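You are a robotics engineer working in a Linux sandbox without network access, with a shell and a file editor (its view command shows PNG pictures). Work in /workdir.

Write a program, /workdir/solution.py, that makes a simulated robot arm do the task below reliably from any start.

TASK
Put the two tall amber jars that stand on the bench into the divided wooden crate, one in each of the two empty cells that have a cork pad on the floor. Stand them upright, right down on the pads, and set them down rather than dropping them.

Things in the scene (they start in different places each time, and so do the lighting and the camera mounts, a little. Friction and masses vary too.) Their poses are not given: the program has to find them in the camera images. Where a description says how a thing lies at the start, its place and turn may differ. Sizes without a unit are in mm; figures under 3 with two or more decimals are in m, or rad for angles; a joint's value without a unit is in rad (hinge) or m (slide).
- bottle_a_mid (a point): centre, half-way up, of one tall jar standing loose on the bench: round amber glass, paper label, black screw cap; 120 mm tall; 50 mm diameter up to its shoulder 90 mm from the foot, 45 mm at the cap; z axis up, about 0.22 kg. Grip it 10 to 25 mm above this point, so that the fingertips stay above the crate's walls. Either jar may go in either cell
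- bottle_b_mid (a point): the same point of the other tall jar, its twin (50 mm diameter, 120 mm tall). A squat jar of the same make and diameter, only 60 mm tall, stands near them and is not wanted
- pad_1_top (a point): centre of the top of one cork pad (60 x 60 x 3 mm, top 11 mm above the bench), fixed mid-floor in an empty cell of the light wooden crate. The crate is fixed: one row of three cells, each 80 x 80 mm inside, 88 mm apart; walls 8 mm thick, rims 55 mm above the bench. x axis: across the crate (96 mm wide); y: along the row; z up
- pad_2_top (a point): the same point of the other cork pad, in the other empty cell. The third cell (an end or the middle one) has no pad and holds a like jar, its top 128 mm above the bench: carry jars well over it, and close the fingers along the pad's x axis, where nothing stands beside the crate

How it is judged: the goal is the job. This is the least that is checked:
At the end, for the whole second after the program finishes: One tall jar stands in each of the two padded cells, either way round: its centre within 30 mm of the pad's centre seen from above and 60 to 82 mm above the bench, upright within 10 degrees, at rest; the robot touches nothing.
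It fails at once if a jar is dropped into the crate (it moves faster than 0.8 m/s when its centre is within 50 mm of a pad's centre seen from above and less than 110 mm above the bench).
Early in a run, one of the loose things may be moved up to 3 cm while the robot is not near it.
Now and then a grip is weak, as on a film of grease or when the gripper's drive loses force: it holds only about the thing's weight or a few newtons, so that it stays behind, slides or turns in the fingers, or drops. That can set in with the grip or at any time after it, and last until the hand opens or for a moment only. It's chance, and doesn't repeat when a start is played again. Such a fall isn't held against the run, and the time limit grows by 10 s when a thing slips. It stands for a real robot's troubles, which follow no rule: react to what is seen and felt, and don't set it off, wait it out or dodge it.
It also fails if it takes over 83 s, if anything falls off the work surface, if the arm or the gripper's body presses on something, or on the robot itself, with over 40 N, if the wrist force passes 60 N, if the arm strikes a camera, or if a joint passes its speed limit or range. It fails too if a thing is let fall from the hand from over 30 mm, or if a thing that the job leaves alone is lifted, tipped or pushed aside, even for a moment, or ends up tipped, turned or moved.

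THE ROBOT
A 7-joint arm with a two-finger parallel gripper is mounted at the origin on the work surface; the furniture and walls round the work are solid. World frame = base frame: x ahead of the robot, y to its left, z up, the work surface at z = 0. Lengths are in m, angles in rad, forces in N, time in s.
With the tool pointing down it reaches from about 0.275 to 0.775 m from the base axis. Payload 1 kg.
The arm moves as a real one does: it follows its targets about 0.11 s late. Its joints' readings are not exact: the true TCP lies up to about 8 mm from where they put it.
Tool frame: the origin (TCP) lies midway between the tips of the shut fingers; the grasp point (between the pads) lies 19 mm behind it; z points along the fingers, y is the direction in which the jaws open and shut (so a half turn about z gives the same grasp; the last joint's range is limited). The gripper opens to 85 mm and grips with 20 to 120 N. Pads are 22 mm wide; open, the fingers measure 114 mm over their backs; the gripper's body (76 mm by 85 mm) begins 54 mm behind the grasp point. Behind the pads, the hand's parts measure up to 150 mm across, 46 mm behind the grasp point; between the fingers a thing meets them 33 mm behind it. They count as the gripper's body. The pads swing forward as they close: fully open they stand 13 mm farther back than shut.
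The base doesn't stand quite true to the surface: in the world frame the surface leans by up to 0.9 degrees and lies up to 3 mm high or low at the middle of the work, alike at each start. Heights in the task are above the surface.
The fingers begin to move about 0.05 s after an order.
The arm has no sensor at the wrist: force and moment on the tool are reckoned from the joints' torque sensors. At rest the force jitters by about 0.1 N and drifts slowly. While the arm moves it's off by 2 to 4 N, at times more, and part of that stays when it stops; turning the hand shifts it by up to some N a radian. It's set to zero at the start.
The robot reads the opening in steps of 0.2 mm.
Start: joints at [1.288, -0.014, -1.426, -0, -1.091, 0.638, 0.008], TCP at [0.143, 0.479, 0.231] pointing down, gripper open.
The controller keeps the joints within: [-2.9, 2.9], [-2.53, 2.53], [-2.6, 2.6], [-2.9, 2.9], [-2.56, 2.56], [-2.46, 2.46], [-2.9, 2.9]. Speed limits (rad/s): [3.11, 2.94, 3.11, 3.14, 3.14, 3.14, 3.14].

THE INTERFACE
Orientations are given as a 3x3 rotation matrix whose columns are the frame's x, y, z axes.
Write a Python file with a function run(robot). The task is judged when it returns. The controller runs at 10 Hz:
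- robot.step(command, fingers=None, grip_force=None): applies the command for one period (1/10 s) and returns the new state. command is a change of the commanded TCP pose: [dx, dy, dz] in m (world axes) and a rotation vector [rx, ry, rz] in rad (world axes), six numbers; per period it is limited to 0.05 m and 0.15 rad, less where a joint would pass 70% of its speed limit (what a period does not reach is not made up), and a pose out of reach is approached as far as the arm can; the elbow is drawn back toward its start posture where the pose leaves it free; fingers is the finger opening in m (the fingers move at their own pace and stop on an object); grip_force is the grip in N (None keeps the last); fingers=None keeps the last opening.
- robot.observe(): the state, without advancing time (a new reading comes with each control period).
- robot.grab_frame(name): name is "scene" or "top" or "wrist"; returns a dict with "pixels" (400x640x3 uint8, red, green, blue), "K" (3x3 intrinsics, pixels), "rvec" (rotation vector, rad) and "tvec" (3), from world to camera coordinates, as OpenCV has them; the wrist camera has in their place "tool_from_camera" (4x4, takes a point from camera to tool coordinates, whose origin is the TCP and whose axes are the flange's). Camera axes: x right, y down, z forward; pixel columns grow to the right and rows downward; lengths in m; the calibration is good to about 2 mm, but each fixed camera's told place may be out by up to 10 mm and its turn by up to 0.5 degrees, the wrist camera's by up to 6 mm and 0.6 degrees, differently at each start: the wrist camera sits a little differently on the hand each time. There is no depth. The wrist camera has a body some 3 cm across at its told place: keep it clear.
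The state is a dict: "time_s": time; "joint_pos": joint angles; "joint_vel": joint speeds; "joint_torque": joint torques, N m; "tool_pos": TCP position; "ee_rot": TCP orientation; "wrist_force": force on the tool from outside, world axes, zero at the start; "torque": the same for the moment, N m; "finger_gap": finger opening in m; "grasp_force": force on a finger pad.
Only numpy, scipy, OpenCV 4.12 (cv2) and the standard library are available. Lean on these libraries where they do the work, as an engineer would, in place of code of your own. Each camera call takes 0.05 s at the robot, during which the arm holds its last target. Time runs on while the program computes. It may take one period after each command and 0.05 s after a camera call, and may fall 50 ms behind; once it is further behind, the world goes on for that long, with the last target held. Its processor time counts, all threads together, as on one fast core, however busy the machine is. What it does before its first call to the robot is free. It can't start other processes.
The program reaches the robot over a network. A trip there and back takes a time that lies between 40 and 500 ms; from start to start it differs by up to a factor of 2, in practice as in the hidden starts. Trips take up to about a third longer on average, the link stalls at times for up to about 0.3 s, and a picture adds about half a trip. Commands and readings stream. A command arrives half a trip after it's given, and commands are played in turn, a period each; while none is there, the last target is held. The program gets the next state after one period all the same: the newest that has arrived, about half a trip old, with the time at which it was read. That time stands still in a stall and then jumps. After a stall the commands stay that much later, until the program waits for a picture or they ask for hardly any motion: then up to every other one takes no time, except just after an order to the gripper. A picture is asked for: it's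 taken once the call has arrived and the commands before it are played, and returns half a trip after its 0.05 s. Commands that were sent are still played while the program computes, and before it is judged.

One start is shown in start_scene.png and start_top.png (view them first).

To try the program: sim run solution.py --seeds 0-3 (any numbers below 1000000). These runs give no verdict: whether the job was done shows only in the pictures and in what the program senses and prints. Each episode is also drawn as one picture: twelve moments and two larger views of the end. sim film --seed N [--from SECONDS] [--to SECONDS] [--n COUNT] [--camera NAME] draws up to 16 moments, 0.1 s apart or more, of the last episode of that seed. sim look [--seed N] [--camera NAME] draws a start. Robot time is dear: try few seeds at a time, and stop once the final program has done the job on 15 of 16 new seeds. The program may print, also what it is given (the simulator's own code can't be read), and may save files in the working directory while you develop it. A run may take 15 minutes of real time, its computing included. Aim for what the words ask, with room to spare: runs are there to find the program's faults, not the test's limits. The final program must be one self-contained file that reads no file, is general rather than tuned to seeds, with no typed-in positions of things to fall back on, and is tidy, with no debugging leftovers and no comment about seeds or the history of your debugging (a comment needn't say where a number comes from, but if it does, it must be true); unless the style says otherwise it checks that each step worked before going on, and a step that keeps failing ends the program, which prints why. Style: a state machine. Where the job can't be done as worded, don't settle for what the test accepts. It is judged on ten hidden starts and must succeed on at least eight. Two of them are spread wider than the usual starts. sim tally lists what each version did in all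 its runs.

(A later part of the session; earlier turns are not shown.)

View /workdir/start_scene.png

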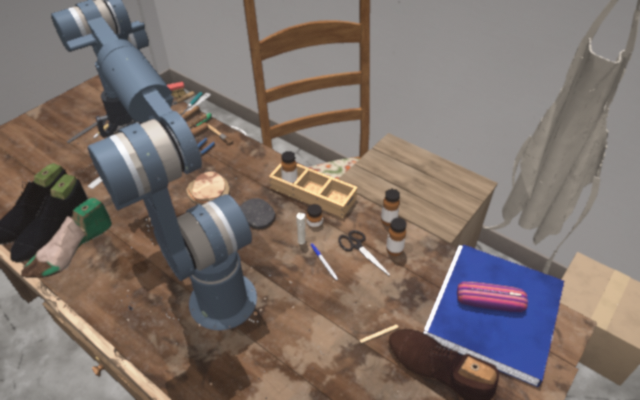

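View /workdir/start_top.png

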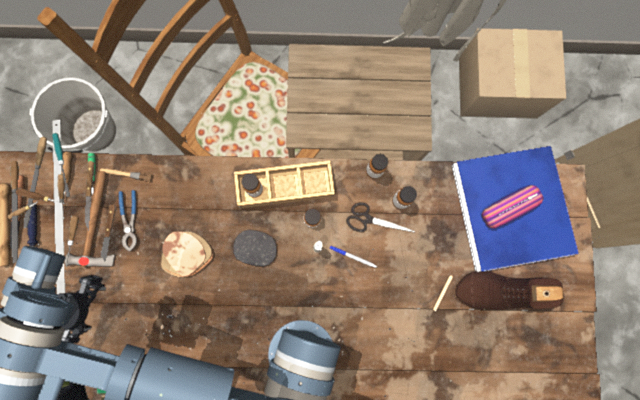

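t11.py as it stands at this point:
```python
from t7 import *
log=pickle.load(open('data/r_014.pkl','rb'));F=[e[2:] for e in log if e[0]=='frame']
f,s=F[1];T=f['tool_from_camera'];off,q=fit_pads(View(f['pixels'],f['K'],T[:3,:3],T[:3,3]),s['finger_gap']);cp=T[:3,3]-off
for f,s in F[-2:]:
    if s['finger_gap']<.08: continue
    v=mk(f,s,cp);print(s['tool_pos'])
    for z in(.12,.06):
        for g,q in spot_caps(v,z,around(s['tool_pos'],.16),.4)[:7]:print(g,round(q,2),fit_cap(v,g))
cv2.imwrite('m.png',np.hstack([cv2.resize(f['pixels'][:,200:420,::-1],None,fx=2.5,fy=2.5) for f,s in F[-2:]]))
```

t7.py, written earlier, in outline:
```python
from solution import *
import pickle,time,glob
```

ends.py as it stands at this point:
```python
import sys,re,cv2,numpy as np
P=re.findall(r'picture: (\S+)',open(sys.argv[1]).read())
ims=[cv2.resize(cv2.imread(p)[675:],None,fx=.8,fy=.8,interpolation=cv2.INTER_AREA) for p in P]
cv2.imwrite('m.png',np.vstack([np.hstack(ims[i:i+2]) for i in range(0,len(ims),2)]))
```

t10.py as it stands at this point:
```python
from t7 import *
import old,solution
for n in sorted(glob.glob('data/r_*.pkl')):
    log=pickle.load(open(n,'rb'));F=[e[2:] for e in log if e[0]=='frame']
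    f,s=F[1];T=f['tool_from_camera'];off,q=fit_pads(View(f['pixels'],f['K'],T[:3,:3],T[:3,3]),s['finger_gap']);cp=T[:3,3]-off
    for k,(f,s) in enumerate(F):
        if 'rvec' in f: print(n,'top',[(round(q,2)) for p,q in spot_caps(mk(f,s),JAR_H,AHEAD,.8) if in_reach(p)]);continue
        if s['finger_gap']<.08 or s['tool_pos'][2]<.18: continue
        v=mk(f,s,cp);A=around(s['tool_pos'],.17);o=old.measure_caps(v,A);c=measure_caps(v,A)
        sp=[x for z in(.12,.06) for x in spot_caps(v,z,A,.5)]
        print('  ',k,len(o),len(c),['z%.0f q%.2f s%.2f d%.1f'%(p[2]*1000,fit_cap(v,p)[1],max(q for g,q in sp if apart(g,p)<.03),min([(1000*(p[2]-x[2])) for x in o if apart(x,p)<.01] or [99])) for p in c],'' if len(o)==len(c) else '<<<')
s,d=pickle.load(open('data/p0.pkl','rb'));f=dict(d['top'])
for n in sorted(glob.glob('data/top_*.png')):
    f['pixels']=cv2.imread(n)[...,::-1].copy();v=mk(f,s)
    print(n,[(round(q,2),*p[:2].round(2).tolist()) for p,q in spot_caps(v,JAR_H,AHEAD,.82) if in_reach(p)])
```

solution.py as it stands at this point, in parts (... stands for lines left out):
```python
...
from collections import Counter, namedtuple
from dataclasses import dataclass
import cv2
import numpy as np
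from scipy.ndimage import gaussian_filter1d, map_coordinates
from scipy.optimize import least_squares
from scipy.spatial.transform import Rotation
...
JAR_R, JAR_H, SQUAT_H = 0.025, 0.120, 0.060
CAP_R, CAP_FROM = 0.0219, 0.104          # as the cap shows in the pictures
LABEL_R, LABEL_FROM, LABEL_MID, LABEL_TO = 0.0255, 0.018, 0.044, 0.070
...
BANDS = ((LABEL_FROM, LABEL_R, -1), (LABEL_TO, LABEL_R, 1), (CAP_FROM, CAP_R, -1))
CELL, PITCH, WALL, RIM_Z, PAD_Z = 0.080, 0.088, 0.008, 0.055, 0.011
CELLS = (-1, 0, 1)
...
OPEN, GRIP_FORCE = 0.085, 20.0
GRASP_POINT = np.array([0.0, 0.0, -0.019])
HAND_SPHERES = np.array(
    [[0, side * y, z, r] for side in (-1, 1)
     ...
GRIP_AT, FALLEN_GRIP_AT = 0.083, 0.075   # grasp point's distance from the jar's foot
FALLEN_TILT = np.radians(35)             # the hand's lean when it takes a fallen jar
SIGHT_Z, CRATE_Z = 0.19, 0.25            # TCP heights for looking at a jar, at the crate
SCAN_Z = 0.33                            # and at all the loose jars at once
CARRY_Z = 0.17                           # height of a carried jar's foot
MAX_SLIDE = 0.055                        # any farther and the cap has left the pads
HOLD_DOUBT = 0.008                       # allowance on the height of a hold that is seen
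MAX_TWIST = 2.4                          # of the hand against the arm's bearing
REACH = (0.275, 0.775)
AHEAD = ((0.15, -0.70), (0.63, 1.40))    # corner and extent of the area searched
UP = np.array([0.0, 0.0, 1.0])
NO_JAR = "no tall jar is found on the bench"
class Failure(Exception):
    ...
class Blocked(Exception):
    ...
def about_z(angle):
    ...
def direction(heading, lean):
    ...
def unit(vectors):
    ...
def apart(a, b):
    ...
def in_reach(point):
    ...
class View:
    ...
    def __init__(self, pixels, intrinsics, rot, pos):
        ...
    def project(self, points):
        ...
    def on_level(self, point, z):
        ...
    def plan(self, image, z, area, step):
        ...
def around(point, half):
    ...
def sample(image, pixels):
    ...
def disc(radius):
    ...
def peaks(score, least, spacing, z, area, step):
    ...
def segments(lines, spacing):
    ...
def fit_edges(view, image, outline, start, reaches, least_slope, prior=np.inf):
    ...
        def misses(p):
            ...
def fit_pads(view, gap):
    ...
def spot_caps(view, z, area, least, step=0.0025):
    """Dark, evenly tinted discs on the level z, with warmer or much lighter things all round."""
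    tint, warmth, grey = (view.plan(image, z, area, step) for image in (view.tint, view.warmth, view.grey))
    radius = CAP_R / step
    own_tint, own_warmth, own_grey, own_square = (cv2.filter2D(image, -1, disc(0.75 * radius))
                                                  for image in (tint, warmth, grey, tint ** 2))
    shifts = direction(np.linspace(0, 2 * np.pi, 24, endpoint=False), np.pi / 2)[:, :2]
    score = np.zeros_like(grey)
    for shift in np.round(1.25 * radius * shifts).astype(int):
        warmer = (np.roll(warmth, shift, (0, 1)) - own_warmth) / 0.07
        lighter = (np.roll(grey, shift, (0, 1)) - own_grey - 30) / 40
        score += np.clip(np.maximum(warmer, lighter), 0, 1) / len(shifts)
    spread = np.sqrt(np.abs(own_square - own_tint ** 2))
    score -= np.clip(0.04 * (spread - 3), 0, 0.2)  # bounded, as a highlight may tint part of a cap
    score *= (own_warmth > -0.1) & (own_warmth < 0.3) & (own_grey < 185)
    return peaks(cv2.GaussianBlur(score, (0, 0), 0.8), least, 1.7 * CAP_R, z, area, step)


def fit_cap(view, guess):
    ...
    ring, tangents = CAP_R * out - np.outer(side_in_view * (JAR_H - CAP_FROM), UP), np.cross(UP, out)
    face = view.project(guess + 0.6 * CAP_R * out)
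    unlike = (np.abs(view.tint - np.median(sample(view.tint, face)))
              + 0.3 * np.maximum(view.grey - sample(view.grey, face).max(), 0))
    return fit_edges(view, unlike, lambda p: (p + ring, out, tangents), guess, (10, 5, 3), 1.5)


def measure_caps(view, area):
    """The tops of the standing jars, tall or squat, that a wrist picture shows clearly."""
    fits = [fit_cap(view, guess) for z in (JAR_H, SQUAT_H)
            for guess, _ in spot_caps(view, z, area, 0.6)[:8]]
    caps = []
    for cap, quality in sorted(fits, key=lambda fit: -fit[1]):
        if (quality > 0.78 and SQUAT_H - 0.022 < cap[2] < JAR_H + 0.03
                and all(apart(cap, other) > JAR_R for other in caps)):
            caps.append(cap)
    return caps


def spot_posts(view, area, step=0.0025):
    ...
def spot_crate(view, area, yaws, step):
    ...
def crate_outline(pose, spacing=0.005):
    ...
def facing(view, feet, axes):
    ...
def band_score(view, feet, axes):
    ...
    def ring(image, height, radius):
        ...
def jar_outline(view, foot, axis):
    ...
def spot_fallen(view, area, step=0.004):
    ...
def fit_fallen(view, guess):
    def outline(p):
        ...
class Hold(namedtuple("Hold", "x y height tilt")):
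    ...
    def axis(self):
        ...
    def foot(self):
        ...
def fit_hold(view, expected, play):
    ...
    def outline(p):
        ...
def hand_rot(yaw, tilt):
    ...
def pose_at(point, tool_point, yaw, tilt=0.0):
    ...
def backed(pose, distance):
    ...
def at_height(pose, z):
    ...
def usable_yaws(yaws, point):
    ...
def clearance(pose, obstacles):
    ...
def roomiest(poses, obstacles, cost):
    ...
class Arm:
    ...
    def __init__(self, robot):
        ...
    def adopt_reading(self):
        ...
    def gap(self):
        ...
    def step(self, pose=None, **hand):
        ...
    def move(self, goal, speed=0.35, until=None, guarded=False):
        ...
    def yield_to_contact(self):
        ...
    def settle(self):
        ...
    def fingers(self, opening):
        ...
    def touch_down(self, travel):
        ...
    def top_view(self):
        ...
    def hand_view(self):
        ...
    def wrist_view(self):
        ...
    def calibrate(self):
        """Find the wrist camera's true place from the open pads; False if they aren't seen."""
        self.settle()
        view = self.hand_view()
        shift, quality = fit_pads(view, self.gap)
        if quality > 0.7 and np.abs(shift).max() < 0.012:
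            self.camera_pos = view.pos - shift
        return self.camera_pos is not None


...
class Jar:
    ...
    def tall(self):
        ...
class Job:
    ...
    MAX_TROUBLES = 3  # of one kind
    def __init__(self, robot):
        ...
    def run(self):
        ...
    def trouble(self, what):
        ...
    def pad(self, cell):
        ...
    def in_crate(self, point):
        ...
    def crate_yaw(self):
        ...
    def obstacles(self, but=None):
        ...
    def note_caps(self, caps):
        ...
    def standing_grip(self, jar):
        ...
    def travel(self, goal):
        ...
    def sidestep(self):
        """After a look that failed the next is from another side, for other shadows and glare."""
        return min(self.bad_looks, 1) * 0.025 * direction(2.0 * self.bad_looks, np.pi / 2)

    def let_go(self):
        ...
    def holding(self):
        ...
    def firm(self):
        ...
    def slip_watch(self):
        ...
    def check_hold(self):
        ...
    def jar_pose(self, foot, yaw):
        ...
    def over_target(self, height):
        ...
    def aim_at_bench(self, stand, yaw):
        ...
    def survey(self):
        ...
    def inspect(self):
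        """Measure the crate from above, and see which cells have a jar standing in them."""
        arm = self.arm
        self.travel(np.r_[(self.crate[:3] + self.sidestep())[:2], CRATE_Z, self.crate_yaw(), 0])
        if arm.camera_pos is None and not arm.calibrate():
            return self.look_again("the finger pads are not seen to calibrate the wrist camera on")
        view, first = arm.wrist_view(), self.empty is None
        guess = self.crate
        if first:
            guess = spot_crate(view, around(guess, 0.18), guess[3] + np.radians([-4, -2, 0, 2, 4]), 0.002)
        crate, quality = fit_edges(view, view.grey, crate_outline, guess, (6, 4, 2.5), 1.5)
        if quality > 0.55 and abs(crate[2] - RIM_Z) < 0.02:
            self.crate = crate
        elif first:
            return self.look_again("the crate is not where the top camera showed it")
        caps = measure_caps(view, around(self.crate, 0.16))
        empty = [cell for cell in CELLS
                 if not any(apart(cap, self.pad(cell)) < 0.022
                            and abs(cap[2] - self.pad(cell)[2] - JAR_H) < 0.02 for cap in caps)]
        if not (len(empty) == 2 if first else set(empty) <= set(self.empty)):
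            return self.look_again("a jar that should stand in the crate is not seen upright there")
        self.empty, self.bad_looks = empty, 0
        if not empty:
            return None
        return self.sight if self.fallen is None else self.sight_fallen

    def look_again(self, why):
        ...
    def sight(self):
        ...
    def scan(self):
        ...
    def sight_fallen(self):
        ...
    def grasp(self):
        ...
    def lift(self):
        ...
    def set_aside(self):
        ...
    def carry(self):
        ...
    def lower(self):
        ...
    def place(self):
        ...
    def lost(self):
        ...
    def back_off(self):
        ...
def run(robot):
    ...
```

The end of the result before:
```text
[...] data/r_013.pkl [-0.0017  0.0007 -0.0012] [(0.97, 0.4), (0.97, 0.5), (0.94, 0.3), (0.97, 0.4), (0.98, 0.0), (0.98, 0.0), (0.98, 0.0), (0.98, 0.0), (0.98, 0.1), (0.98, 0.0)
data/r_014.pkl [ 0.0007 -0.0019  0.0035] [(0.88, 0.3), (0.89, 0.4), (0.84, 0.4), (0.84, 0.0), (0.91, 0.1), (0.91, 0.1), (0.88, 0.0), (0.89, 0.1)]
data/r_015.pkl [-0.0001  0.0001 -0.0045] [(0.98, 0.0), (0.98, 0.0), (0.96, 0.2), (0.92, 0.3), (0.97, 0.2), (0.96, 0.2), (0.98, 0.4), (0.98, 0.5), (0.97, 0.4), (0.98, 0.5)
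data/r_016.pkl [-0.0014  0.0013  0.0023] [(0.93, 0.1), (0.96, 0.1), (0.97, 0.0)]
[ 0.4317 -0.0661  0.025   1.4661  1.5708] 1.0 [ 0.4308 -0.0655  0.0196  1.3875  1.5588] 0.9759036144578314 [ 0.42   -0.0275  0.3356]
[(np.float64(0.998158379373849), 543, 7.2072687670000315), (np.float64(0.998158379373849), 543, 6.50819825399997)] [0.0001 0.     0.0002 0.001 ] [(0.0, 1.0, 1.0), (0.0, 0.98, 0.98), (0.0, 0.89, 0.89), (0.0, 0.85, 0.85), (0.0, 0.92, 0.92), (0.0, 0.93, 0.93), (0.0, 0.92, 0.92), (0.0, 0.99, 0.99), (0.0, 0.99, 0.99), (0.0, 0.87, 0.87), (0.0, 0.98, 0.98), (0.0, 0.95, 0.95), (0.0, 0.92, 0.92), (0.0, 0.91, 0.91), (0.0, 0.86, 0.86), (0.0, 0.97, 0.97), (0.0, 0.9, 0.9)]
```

```bash
cd /workdir; cat solution.py wrap.py > dev.py; sim run dev.py --seeds 301 | tail -8; sed -i 's/r_014/r_017/' t11.py; python3 t11.py | cut -c1-120
```

View /workdir/m.png

```text
     28.2 s  place
     31.6 s  inspect
             a jar that should stand in the crate is not seen upright there
     33.3 s  inspect
    Both tall jars stand in the crate.
    saved data/r_017.pkl
seed 301 drawn, picture: /workdir/pics/film_47_301.png
1 run
[0.4351 0.2484 0.2512]
[0.4326 0.1584 0.12  ] 0.96 (array([0.4345, 0.1601, 0.1213]), np.float64(1.0))
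[0.5851 0.3684 0.12  ] 0.93 (array([0.612 , 0.3777, 0.0809]), np.float64(0.3050847457627119))
[0.4376 0.3409 0.12  ] 0.92 (array([0.4351, 0.336 , 0.1245]), np.float64(1.0))
[0.5026 0.0884 0.12  ] 0.8 (array([0.5174, 0.0758, 0.1089]), np.float64(0.25))
[0.3501 0.0909 0.12  ] 0.77 (array([0.3623, 0.1127, 0.1418]), np.float64(0.25))
[0.4276 0.0884 0.12  ] 0.73 (array([0.4231, 0.0049, 0.0002]), np.float64(0.19444444444444445))
[0.5626 0.0934 0.12  ] 0.69 (array([0.5626, 0.0934, 0.12  ]), 0.0)
[0.4351 0.3459 0.06  ] 0.9 (array([0.4351, 0.336 , 0.1243]), np.float64(1.0))
[0.5601 0.0909 0.06  ] 0.79 (array([0.5053, 0.2019, 0.2562]), np.float64(0.18055555555555555))
[0.4276 0.1234 0.06  ] 0.75 (array([0.4345, 0.16  , 0.1212]), np.float64(1.0))
[0.4326 0.1884 0.06  ] 0.72 (array([0.429 , 0.1716, 0.0392]), np.float64(0.375))
[0.3526 0.0884 0.06  ] 0.67 (array([0.3362, 0.0707, 0.0233]), np.float64(0.2916666666666667))
[0.5551 0.1284 0.06  ] 0.65 (array([0.5254, 0.1661, 0.1479]), np.float64(0.4166666666666667))
[0.3501 0.3259 0.06  ] 0.6 (array([0.3313, 0.3224, 0.0162]), np.float64(0.3194444444444444))
[0.4242 0.2711 0.2506]
[0.4342 0.1611 0.12  ] 0.97 (array([0.4348, 0.1601, 0.1213]), np.float64(1.0))
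[0.5817 0.3811 0.12  ] 0.96 (array([0.6151, 0.3912, 0.0657]), np.float64(0.375))
[0.4367 0.2461 0.12  ] 0.82 (array([0.4353, 0.2479, 0.125 ]), np.float64(0.9861111111111112))
[0.4392 0.3411 0.12  ] 0.81 (array([0.4353, 0.3364, 0.1252]), np.float64(1.0))
[0.4917 0.1111 0.12  ] 0.8 (array([0.5105, 0.0679, 0.0705]), np.float64(0.20833333333333334))
[0.3442 0.1136 0.12  ] 0.78 (array([0.3432, 0.1185, 0.115 ]), np.float64(0.16666666666666666))
[0.5442 0.1136 0.12  ] 0.69 (array([0.5442, 0.1136, 0.12  ]), 0.0)
[0.4417 0.3411 0.06  ] 0.86 (array([0.4353, 0.3364, 0.1248]), np.float64(1.0))
[0.4317 0.1286 0.06  ] 0.86 (array([0.4348, 0.1602, 0.1215]), np.float64(1.0))
[0.5542 0.1136 0.06  ] 0.79 (array([0.5165, 0.1959, 0.2111]), np.float64(0.2638888888888889))
[0.4292 0.1911 0.06  ] 0.72 (array([0.4336, 0.1714, 0.0005]), np.float64(0.25))
[0.5392 0.1586 0.06  ] 0.67 (array([0.5271, 0.1696, 0.0865]), np.float64(0.2777777777777778))
[0.2642 0.2636 0.06  ] 0.65 (array([0.2701, 0.2662, 0.0848]), np.float64(0.2916666666666667))
[0.3467 0.3236 0.06  ] 0.61 (array([0.3271, 0.3227, 0.0077]), np.float64(0.3611111111111111))
```

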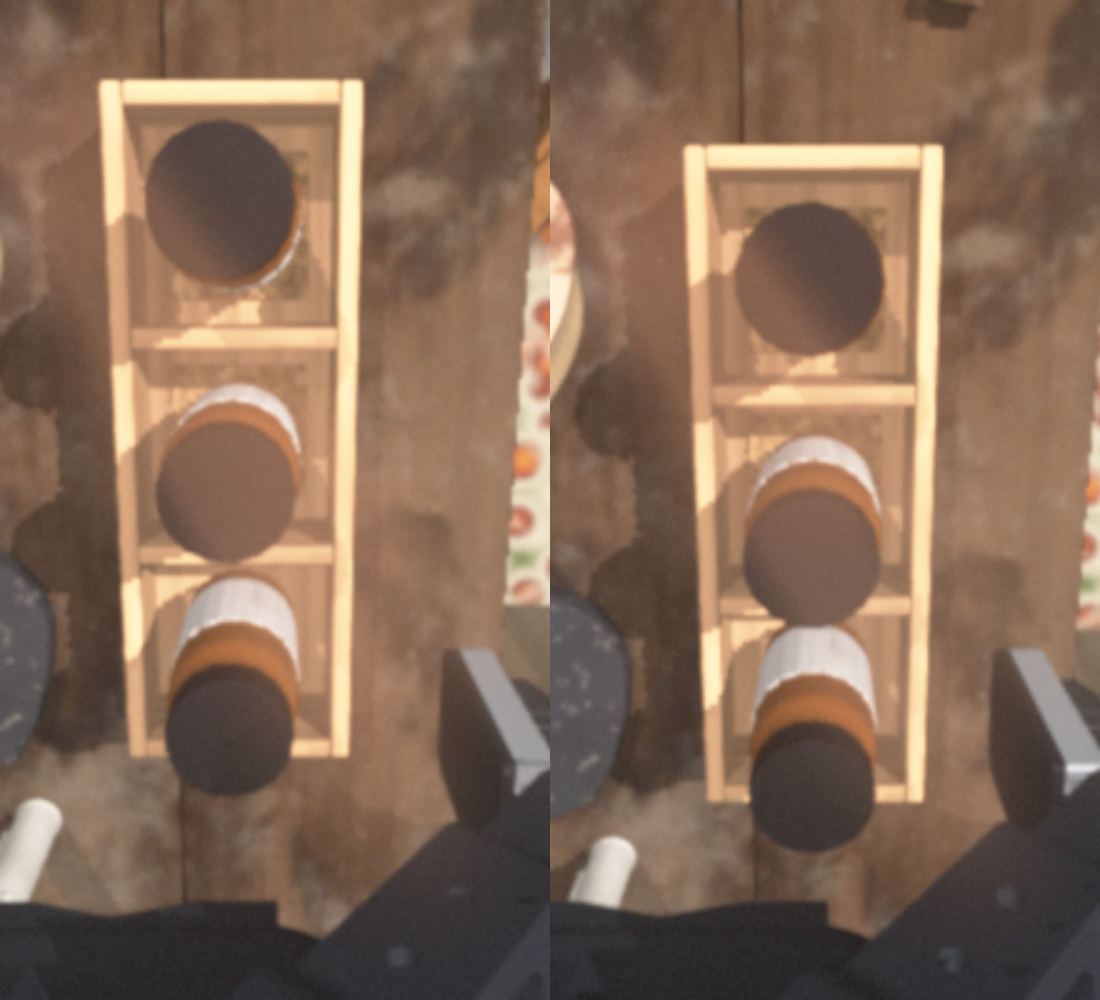

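```bash
cd /workdir; cp solution.py old.py; python3 - <<'E'
s=open('solution.py').read()
def rep(a,b):
    global s
    assert a in s,a
    s=s.replace(a,b)
rep('''        warmer = (np.roll(warmth, shift, (0, 1)) - own_warmth) / 0.07
''','''        # The ratio holds in shadow, the difference under glare or a smudge on the lens.
        warmer = np.maximum((np.roll(warmth, shift, (0, 1)) - own_warmth) / 0.07,
                            (np.roll(tint, shift, (0, 1)) - own_tint - 4) / 14)
''')
rep('''def measure_caps(view, area):''','''def measure_caps(view, area, expected=()):''')
rep('''    fits = [fit_cap(view, guess) for z in (JAR_H, SQUAT_H)
            for guess, _ in spot_caps(view, z, area, 0.6)[:8]]
''','''    spotted = [guess for z in (JAR_H, SQUAT_H) for guess, _ in spot_caps(view, z, area, 0.55)[:8]]
    fits = [fit_cap(view, guess) for guess in [*expected, *spotted]]
''')
rep('''        caps = measure_caps(view, around(self.crate, 0.16))
        empty = [cell for cell in CELLS
                 if not any(apart(cap, self.pad(cell)) < 0.022
                            and abs(cap[2] - self.pad(cell)[2] - JAR_H) < 0.02 for cap in caps)]
''','''        tops = [self.pad(cell) + JAR_H * UP for cell in CELLS]
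        caps = measure_caps(view, around(self.crate, 0.16), tops)
        empty = [cell for cell, top in zip(CELLS, tops)
                 if not any(apart(cap, top) < 0.022 and abs(cap[2] - top[2]) < 0.02 for cap in caps)]
''')
rep("min(self.bad_looks, 1) * 0.025 * direction(2.0 * self.bad_looks, np.pi / 2)","min(self.bad_looks, 1) * direction(2.4 * self.bad_looks, np.pi / 2) * [0.045, 0.02, 0]")
rep("if quality > 0.7 and np.abs(shift)","if quality > 0.6 and np.abs(shift)")
open('solution.py','w').write(s)
E
python3 t10.py > t10.log; grep '<<<' t10.log; grep top t10.log | cut -c1-170
cat > t14.py <<'E'
from t7 import *
for n in sorted(glob.glob('data/r_*.pkl'))[6:]:
    log=pickle.load(open(n,'rb'));F=[e[2:] for e in log if e[0]=='frame']
    f,s=F[2];T=f['tool_from_camera'];off,q=fit_pads(View(f['pixels'],f['K'],T[:3,:3],T[:3,3]),s['finger_gap']);cp=T[:3,3]-off;o=[]
    for f,s in F[2:]:
        if 'rvec' in f or s['finger_gap']<.08 or abs(s['tool_pos'][2]-.25)>.005:continue
        v=mk(f,s,cp);g=spot_crate(v,around(s['tool_pos'],.2),np.radians(np.arange(-20,21,2)),.003);c,_=fit_edges(v,v.grey,crate_outline,g,(6,4,2.5),1.5)
        o.append([round(float(fit_cap(v,c[:3]+about_z(c[3])@[0,k*PITCH,.076])[1]),2) for k in CELLS])
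    print(n,o)
E
python3 t14.py
```

```text
   12 2 3 ['z121 q1.00 s0.98 d0.0', 'z125 q1.00 s0.92 d0.0', 'z126 q0.97 s0.86 d99.0'] <<<
data/r_000.pkl top [1.0, 1.0, 1.0, 1.0, 0.81, 0.8]
data/r_001.pkl top [1.0, 1.0, 0.99, 0.99]
data/r_002.pkl top [1.0, 1.0, 1.0, 1.0]
data/r_003.pkl top [1.0, 1.0, 1.0, 0.99, 0.85, 0.81]
data/r_004.pkl top [1.0, 1.0, 1.0, 1.0, 0.81]
data/r_005.pkl top [1.0, 1.0, 0.99, 0.99, 0.84, 0.83, 0.8]
data/r_006.pkl top [1.0, 1.0, 1.0, 0.99]
data/r_007.pkl top [1.0, 1.0, 0.99, 0.99]
data/r_007.pkl top [1.0, 0.99, 0.99, 0.86]
data/r_008.pkl top [1.0, 1.0, 0.99, 0.99]
data/r_008.pkl top [1.0, 0.99, 0.99, 0.84]
data/r_009.pkl top [1.0, 1.0, 1.0, 1.0]
data/r_009.pkl top [1.0, 1.0, 1.0]
data/r_010.pkl top [1.0, 1.0, 1.0, 0.98]
data/r_011.pkl top [1.0, 1.0, 1.0, 1.0]
data/r_012.pkl top [1.0, 1.0, 0.99, 0.99, 0.83]
data/r_013.pkl top [1.0, 1.0, 1.0, 0.99, 0.84, 0.81]
data/r_013.pkl top [1.0, 1.0, 1.0, 0.99, 0.85, 0.83]
data/r_014.pkl top [1.0, 1.0, 1.0, 0.99]
data/r_015.pkl top [1.0, 1.0, 1.0, 0.99, 0.85, 0.82]
data/r_016.pkl top [1.0, 1.0, 1.0, 0.99, 0.85, 0.85, 0.85]
data/r_017.pkl top [1.0, 1.0, 1.0, 0.99]
data/top_10.png [(1.0, 0.45, -0.06), (0.99, 0.46, -0.16), (0.99, 0.41, 0.2), (0.99, 0.43, -0.26), (0.84, 0.77, 0.1)]
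data/top_20.png [(1.0, 0.47, -0.16), (1.0, 0.48, -0.24), (0.99, 0.43, -0.32), (0.99, 0.43, 0.14), (0.86, 0.28, 0.46)]
data/top_21.png [(1.0, 0.41, 0.34), (1.0, 0.44, -0.34), (0.99, 0.4, 0.04), (0.99, 0.43, -0.19)]
data/top_22.png [(1.0, 0.44, -0.3), (0.99, 0.45, -0.22), (0.99, 0.44, 0.16), (0.98, 0.43, -0.06), (0.85, 0.15, -0.55)]
data/top_23.png [(1.0, 0.44, -0.28), (1.0, 0.44, 0.38), (1.0, 0.48, -0.13), (0.99, 0.46, -0.03)]
data/top_24.png [(1.0, 0.43, -0.03), (1.0, 0.49, -0.19), (0.99, 0.44, -0.3), (0.99, 0.46, 0.15)]
data/top_25.png [(1.0, 0.44, -0.07), (1.0, 0.44, -0.24), (1.0, 0.44, 0.15), (0.98, 0.36, -0.03)]
data/top_26.png [(1.0, 0.4, -0.05), (0.99, 0.48, -0.22), (0.99, 0.41, 0.35), (0.99, 0.47, -0.05)]
data/top_27.png [(1.0, 0.46, -0.16), (0.99, 0.42, -0.32), (0.99, 0.43, 0.15), (0.98, 0.45, -0.22)]
data/top_28.png [(1.0, 0.44, -0.19), (1.0, 0.46, 0.33), (1.0, 0.47, -0.29), (0.99, 0.4, 0.01), (0.82, 0.76, 0.1), (0.82, 0.22, 0.62)]
data/top_29.png [(1.0, 0.42, -0.3), (1.0, 0.44, -0.11), (0.99, 0.43, 0.28), (0.98, 0.45, -0.22), (0.86, 0.16, 0.69), (0.83, 0.15, 0.46), (0.82, 0.26, 0.45)]
data/top_30.png [(1.0, 0.5, -0.12), (0.99, 0.44, 0.06), (0.99, 0.44, -0.24), (0.99, 0.45, -0.3), (0.88, 0.77, 0.06)]
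data/top_31.png [(1.0, 0.46, -0.12), (0.99, 0.44, -0.32), (0.99, 0.48, -0.03), (0.99, 0.42, 0.31), (0.89, 0.43, -0.08), (0.83, 0.76, 0.08)]
data/top_32.png [(1.0, 0.46, -0.13), (1.0, 0.4, 0.22), (0.99, 0.4, -0.22), (0.98, 0.44, -0.05), (0.85, 0.23, 0.51), (0.82, 0.76, 0.08)]
data/top_33.png [(1.0, 0.46, -0.28), (1.0, 0.44, -0.13), (0.99, 0.38, 0.3), (0.99, 0.41, -0.03), (0.97, 0.16, 0.52), (0.85, 0.15, -0.57)]
data/top_34.png [(1.0, 0.42, 0.24), (1.0, 0.48, -0.15), (1.0, 0.5, -0.24), (0.99, 0.48, -0.31), (0.85, 0.15, 0.69)]
data/top_35.png [(1.0, 0.4, -0.29), (1.0, 0.43, -0.21), (1.0, 0.46, 0.1), (1.0, 0.44, -0.1), (0.85, 0.77, 0.07)]
data/top_36.png [(1.0, 0.45, -0.19), (1.0, 0.43, -0.32), (0.99, 0.42, 0.28), (0.99, 0.46, -0.1)]
data/top_37.png [(1.0, 0.42, 0.24), (1.0, 0.44, -0.36), (1.0, 0.38, -0.28), (1.0, 0.4, -0.06), (0.83, 0.15, -0.56)]
data/top_38.png [(1.0, 0.46, -0.23), (1.0, 0.37, -0.39), (1.0, 0.43, -0.02), (0.99, 0.43, -0.14), (0.86, 0.15, -0.58), (0.83, 0.22, 0.59)]
data/top_39.png [(0.99, 0.48, -0.17), (0.99, 0.48, 0.05), (0.99, 0.42, 0.27), (0.99, 0.48, -0.3)]
data/top_40.png [(1.0, 0.44, -0.36), (1.0, 0.39, -0.04), (1.0, 0.48, -0.12), (0.99, 0.46, 0.25), (0.85, 0.24, 0.58)]
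data/top_41.png [(1.0, 0.39, -0.28), (1.0, 0.43, -0.1), (0.99, 0.45, 0.25), (0.97, 0.43, -0.35), (0.83, 0.15, -0.56)]
data/top_42.png [(1.0, 0.4, -0.29), (1.0, 0.46, -0.12), (0.99, 0.44, 0.13), (0.99, 0.36, -0.06), (0.86, 0.24, 0.6)]
data/r_006.pkl [[0.31, 1.0, 0.38], [0.28, 1.0, 1.0], [1.0, 1.0, 1.0]]
data/r_007.pkl [[0.38, 0.44, 1.0], [0.29, 0.35, 1.0], [0.36, 1.0, 1.0]]
data/r_008.pkl [[0.39, 0.44, 1.0], [0.38, 0.39, 1.0]]
data/r_009.pkl [[1.0, 0.36, 0.49], [1.0, 0.4, 0.5]]
data/r_010.pkl [[0.36, 1.0, 0.47], [0.33, 1.0, 1.0], [1.0, 1.0, 1.0]]
data/r_011.pkl [[0.49, 1.0, 0.51], [0.22, 1.0, 1.0], [1.0, 1.0, 1.0]]
data/r_012.pkl [[0.35, 1.0, 0.56], [0.42, 1.0, 1.0], [0.43, 1.0, 1.0], [0.42, 1.0, 1.0], [0.39, 1.0, 1.0], [1.0, 1.0, 1.0]]
data/r_013.pkl [[1.0, 0.38, 0.36], [1.0, 0.46, 0.38], [1.0, 0.5, 1.0], [1.0, 1.0, 1.0]]
data/r_014.pkl [[1.0, 0.43, 0.54], [1.0, 0.46, 1.0], [1.0, 0.49, 1.0], [1.0, 1.0, 1.0], [1.0, 1.0, 1.0]]
data/r_015.pkl [[0.46, 0.38, 1.0], [0.35, 1.0, 1.0], [1.0, 1.0, 1.0]]
data/r_016.pkl [[1.0, 0.31, 0.53], [1.0, 0.24, 0.58]]
data/r_017.pkl [[1.0, 0.42, 0.39], [1.0, 0.29, 1.0], [1.0, 0.97, 1.0], [1.0, 0.99, 1.0]]
```

```bash
cd /workdir; md5sum solution.py; awk 'length>110' solution.py; sim run solution.py --seeds 400-407 > a.log; grep -v -E ' s  (survey|inspect|sight|grasp|lift|carry|lower|place)$|printed:|drawn' a.log; python3 ends.py a.log
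```

View /workdir/m.png

```text
078d611d4c8d78870573e6c9969a8e90  solution.py
seed 400: ran (38.92 s, 1.49 s of it while the program computed)
  peaks (forces smoothed over 0.04 s; joint_speed as a share of its limit): {'wrist_N': 15.7, 'joint_speed': 0.35}
    Both tall jars stand in the crate.
seed 401: ran (41.92 s, 1.56 s of it while the program computed)
  peaks (forces smoothed over 0.04 s; joint_speed as a share of its limit): {'wrist_N': 13.36, 'joint_speed': 0.39}
             the jar slipped as it was lifted
    Both tall jars stand in the crate.
seed 402: ran (38.79 s, 1.57 s of it while the program computed)
  peaks (forces smoothed over 0.04 s; joint_speed as a share of its limit): {'wrist_N': 12.74, 'joint_speed': 0.35}
    Both tall jars stand in the crate.
seed 403: ran (42.19 s, 1.42 s of it while the program computed)
  peaks (forces smoothed over 0.04 s; joint_speed as a share of its limit): {'wrist_N': 18.77, 'joint_speed': 0.33}
    Both tall jars stand in the crate.
seed 404: ran (40.18 s, 1.44 s of it while the program computed)
  peaks (forces smoothed over 0.04 s; joint_speed as a share of its limit): {'wrist_N': 18.28, 'joint_speed': 0.3}
    Both tall jars stand in the crate.
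seed 405: ran (35.49 s, 1.9 s of it while the program computed)
  peaks (forces smoothed over 0.04 s; joint_speed as a share of its limit): {'wrist_N': 12.87, 'joint_speed': 0.29}
    Both tall jars stand in the crate.
seed 406: ran (37.68 s, 1.54 s of it while the program computed)
  peaks (forces smoothed over 0.04 s; joint_speed as a share of its limit): {'wrist_N': 12.36, 'joint_speed': 0.34}
    Both tall jars stand in the crate.
seed 407: ran (36.53 s, 1.34 s of it while the program computed)
  peaks (forces smoothed over 0.04 s; joint_speed as a share of its limit): {'wrist_N': 15.61, 'joint_speed': 0.31}
    Both tall jars stand in the crate.
8 run
```

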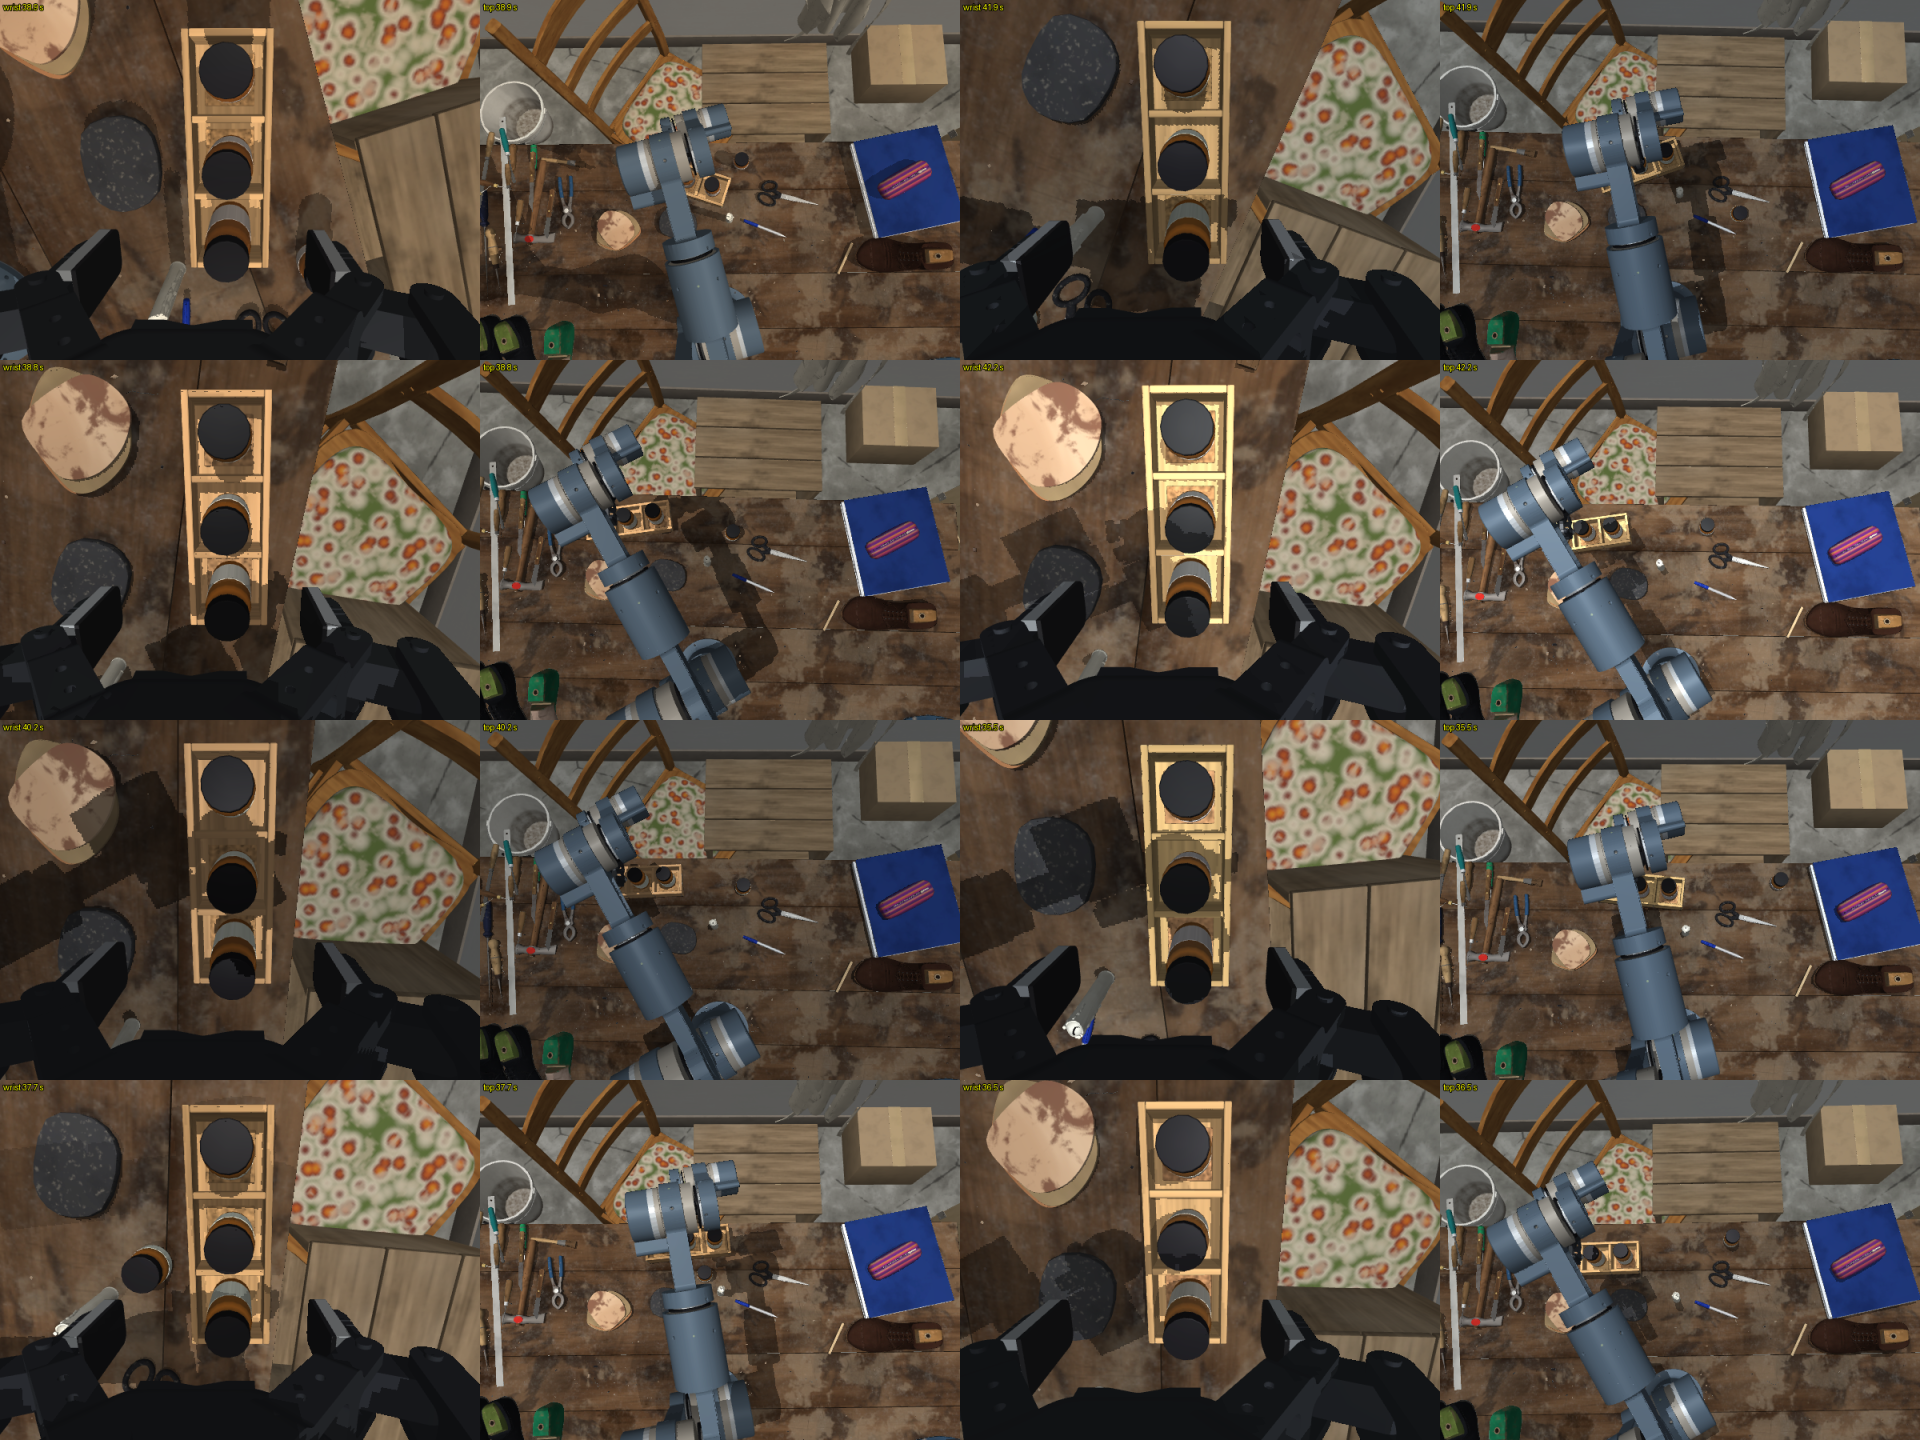

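```bash
cd /workdir; sim run solution.py --seeds 408-415 > b.log; grep -v -E ' s  (survey|inspect|sight|grasp|lift|carry|lower|place)$|printed:|drawn' b.log; python3 ends.py b.log; md5sum solution.py; sim tally | tail -30
```

View /workdir/m.png

```text
seed 408: ran (36.62 s, 1.34 s of it while the program computed)
  peaks (forces smoothed over 0.04 s; joint_speed as a share of its limit): {'wrist_N': 17.46, 'joint_speed': 0.34}
    Both tall jars stand in the crate.
seed 409: ran (46.97 s, 1.74 s of it while the program computed)
  peaks (forces smoothed over 0.04 s; joint_speed as a share of its limit): {'wrist_N': 14.31, 'joint_speed': 0.28}
             the jar slipped as it was lifted
             the jar reached its level, but no firm touch was felt
    Both tall jars stand in the crate.
seed 410: ran (39.73 s, 1.63 s of it while the program computed)
  peaks (forces smoothed over 0.04 s; joint_speed as a share of its limit): {'wrist_N': 16.87, 'joint_speed': 0.33}
    Both tall jars stand in the crate.
seed 411: ran (39.58 s, 1.56 s of it while the program computed)
  peaks (forces smoothed over 0.04 s; joint_speed as a share of its limit): {'wrist_N': 13.37, 'joint_speed': 0.27}
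    Both tall jars stand in the crate.
seed 412: ran (47.39 s, 1.67 s of it while the program computed)
  peaks (forces smoothed over 0.04 s; joint_speed as a share of its limit): {'wrist_N': 12.49, 'joint_speed': 0.35}
             the fingers did not get a firm grip
     28.8 s  lost
    Both tall jars stand in the crate.
seed 413: ran (38.13 s, 1.37 s of it while the program computed)
  peaks (forces smoothed over 0.04 s; joint_speed as a share of its limit): {'wrist_N': 13.05, 'joint_speed': 0.25}
    Both tall jars stand in the crate.
seed 414: ran (45.18 s, 1.79 s of it while the program computed)
  peaks (forces smoothed over 0.04 s; joint_speed as a share of its limit): {'wrist_N': 12.12, 'joint_speed': 0.29}
             the jar slipped as it was lifted
    Both tall jars stand in the crate.
seed 415: ran (42.83 s, 1.82 s of it while the program computed)
  peaks (forces smoothed over 0.04 s; joint_speed as a share of its limit): {'wrist_N': 11.42, 'joint_speed': 0.4}
             no tall jar is found on the bench
     20.9 s  scan
    Both tall jars stand in the crate.
8 run
078d611d4c8d78870573e6c9969a8e90  solution.py
versions 1-5: 13 runs
version 6, dev.py: 2 runs, on seeds 11-12; peak wrist force 16 N, highest fall 0 mm, largest shift of a thing to be left alone 0 mm
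version 7, dev.py: 2 runs, on seeds 25,34; peak wrist force 14 N, highest fall 0 mm, largest shift of a thing to be left alone 0 mm
version 8, solution.py: 8 runs, on seeds 100-107; peak wrist force 17 N, highest fall 0 mm, largest shift of a thing to be left alone 0 mm
version 9, dev.py: 1 runs, on seeds 104; peak wrist force 13 N, highest fall 0 mm, largest shift of a thing to be left alone 0 mm
version 10, dev.py: 1 runs, on seeds 38; peak wrist force 13 N, highest fall 1 mm, largest shift of a thing to be left alone 0 mm
version 11, solution.py: 8 runs, on seeds 200-207; peak wrist force 15 N, highest fall 0 mm, largest shift of a thing to be left alone 0 mm
version 12, dev.py: 1 runs, on seeds 201; peak wrist force 15 N, highest fall 0 mm, largest shift of a thing to be left alone 0 mm
version 13, dev.py: 1 runs, on seeds 23; peak wrist force 12 N, highest fall 0 mm, largest shift of a thing to be left alone 0 mm
version 14, solution.py: 8 runs, on seeds 300-307; peak wrist force 18 N, highest fall 0 mm, largest shift of a thing to be left alone 0 mm
version 15, dev.py: 1 runs, on seeds 306; peak wrist force 1 N, highest fall 0 mm, largest shift of a thing to be left alone 0 mm
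version 16, dev.py: 1 runs, on seeds 301; peak wrist force 15 N, highest fall 0 mm, largest shift of a thing to be left alone 0 mm
version 17, solution.py as it stands: 16 runs, on seeds 400-415; peak wrist force 19 N, highest fall 0 mm, largest shift of a thing to be left alone 0 mm
```

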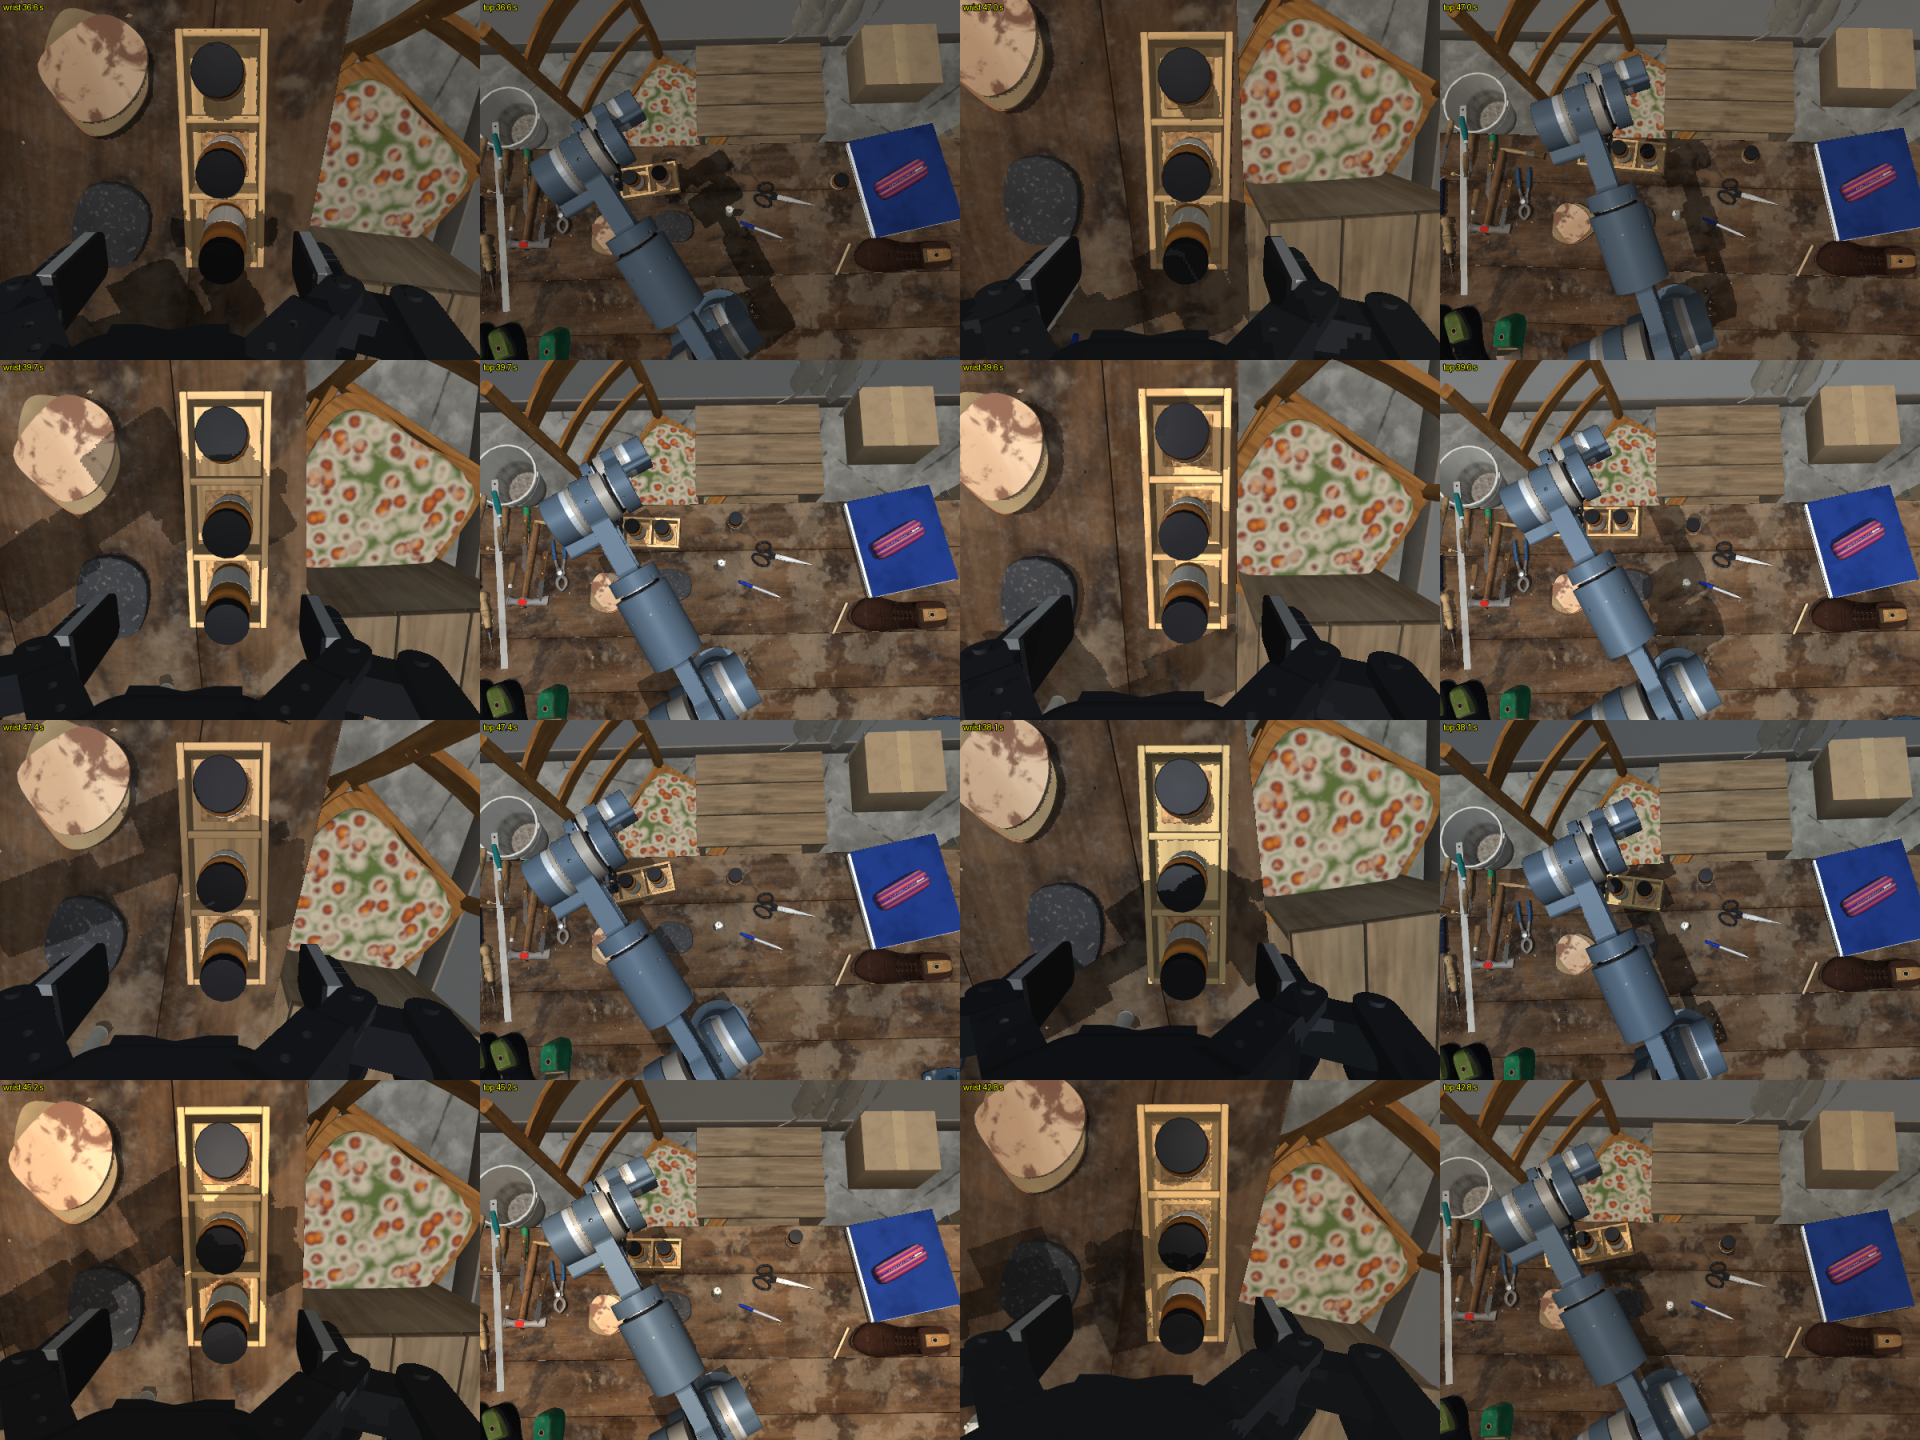

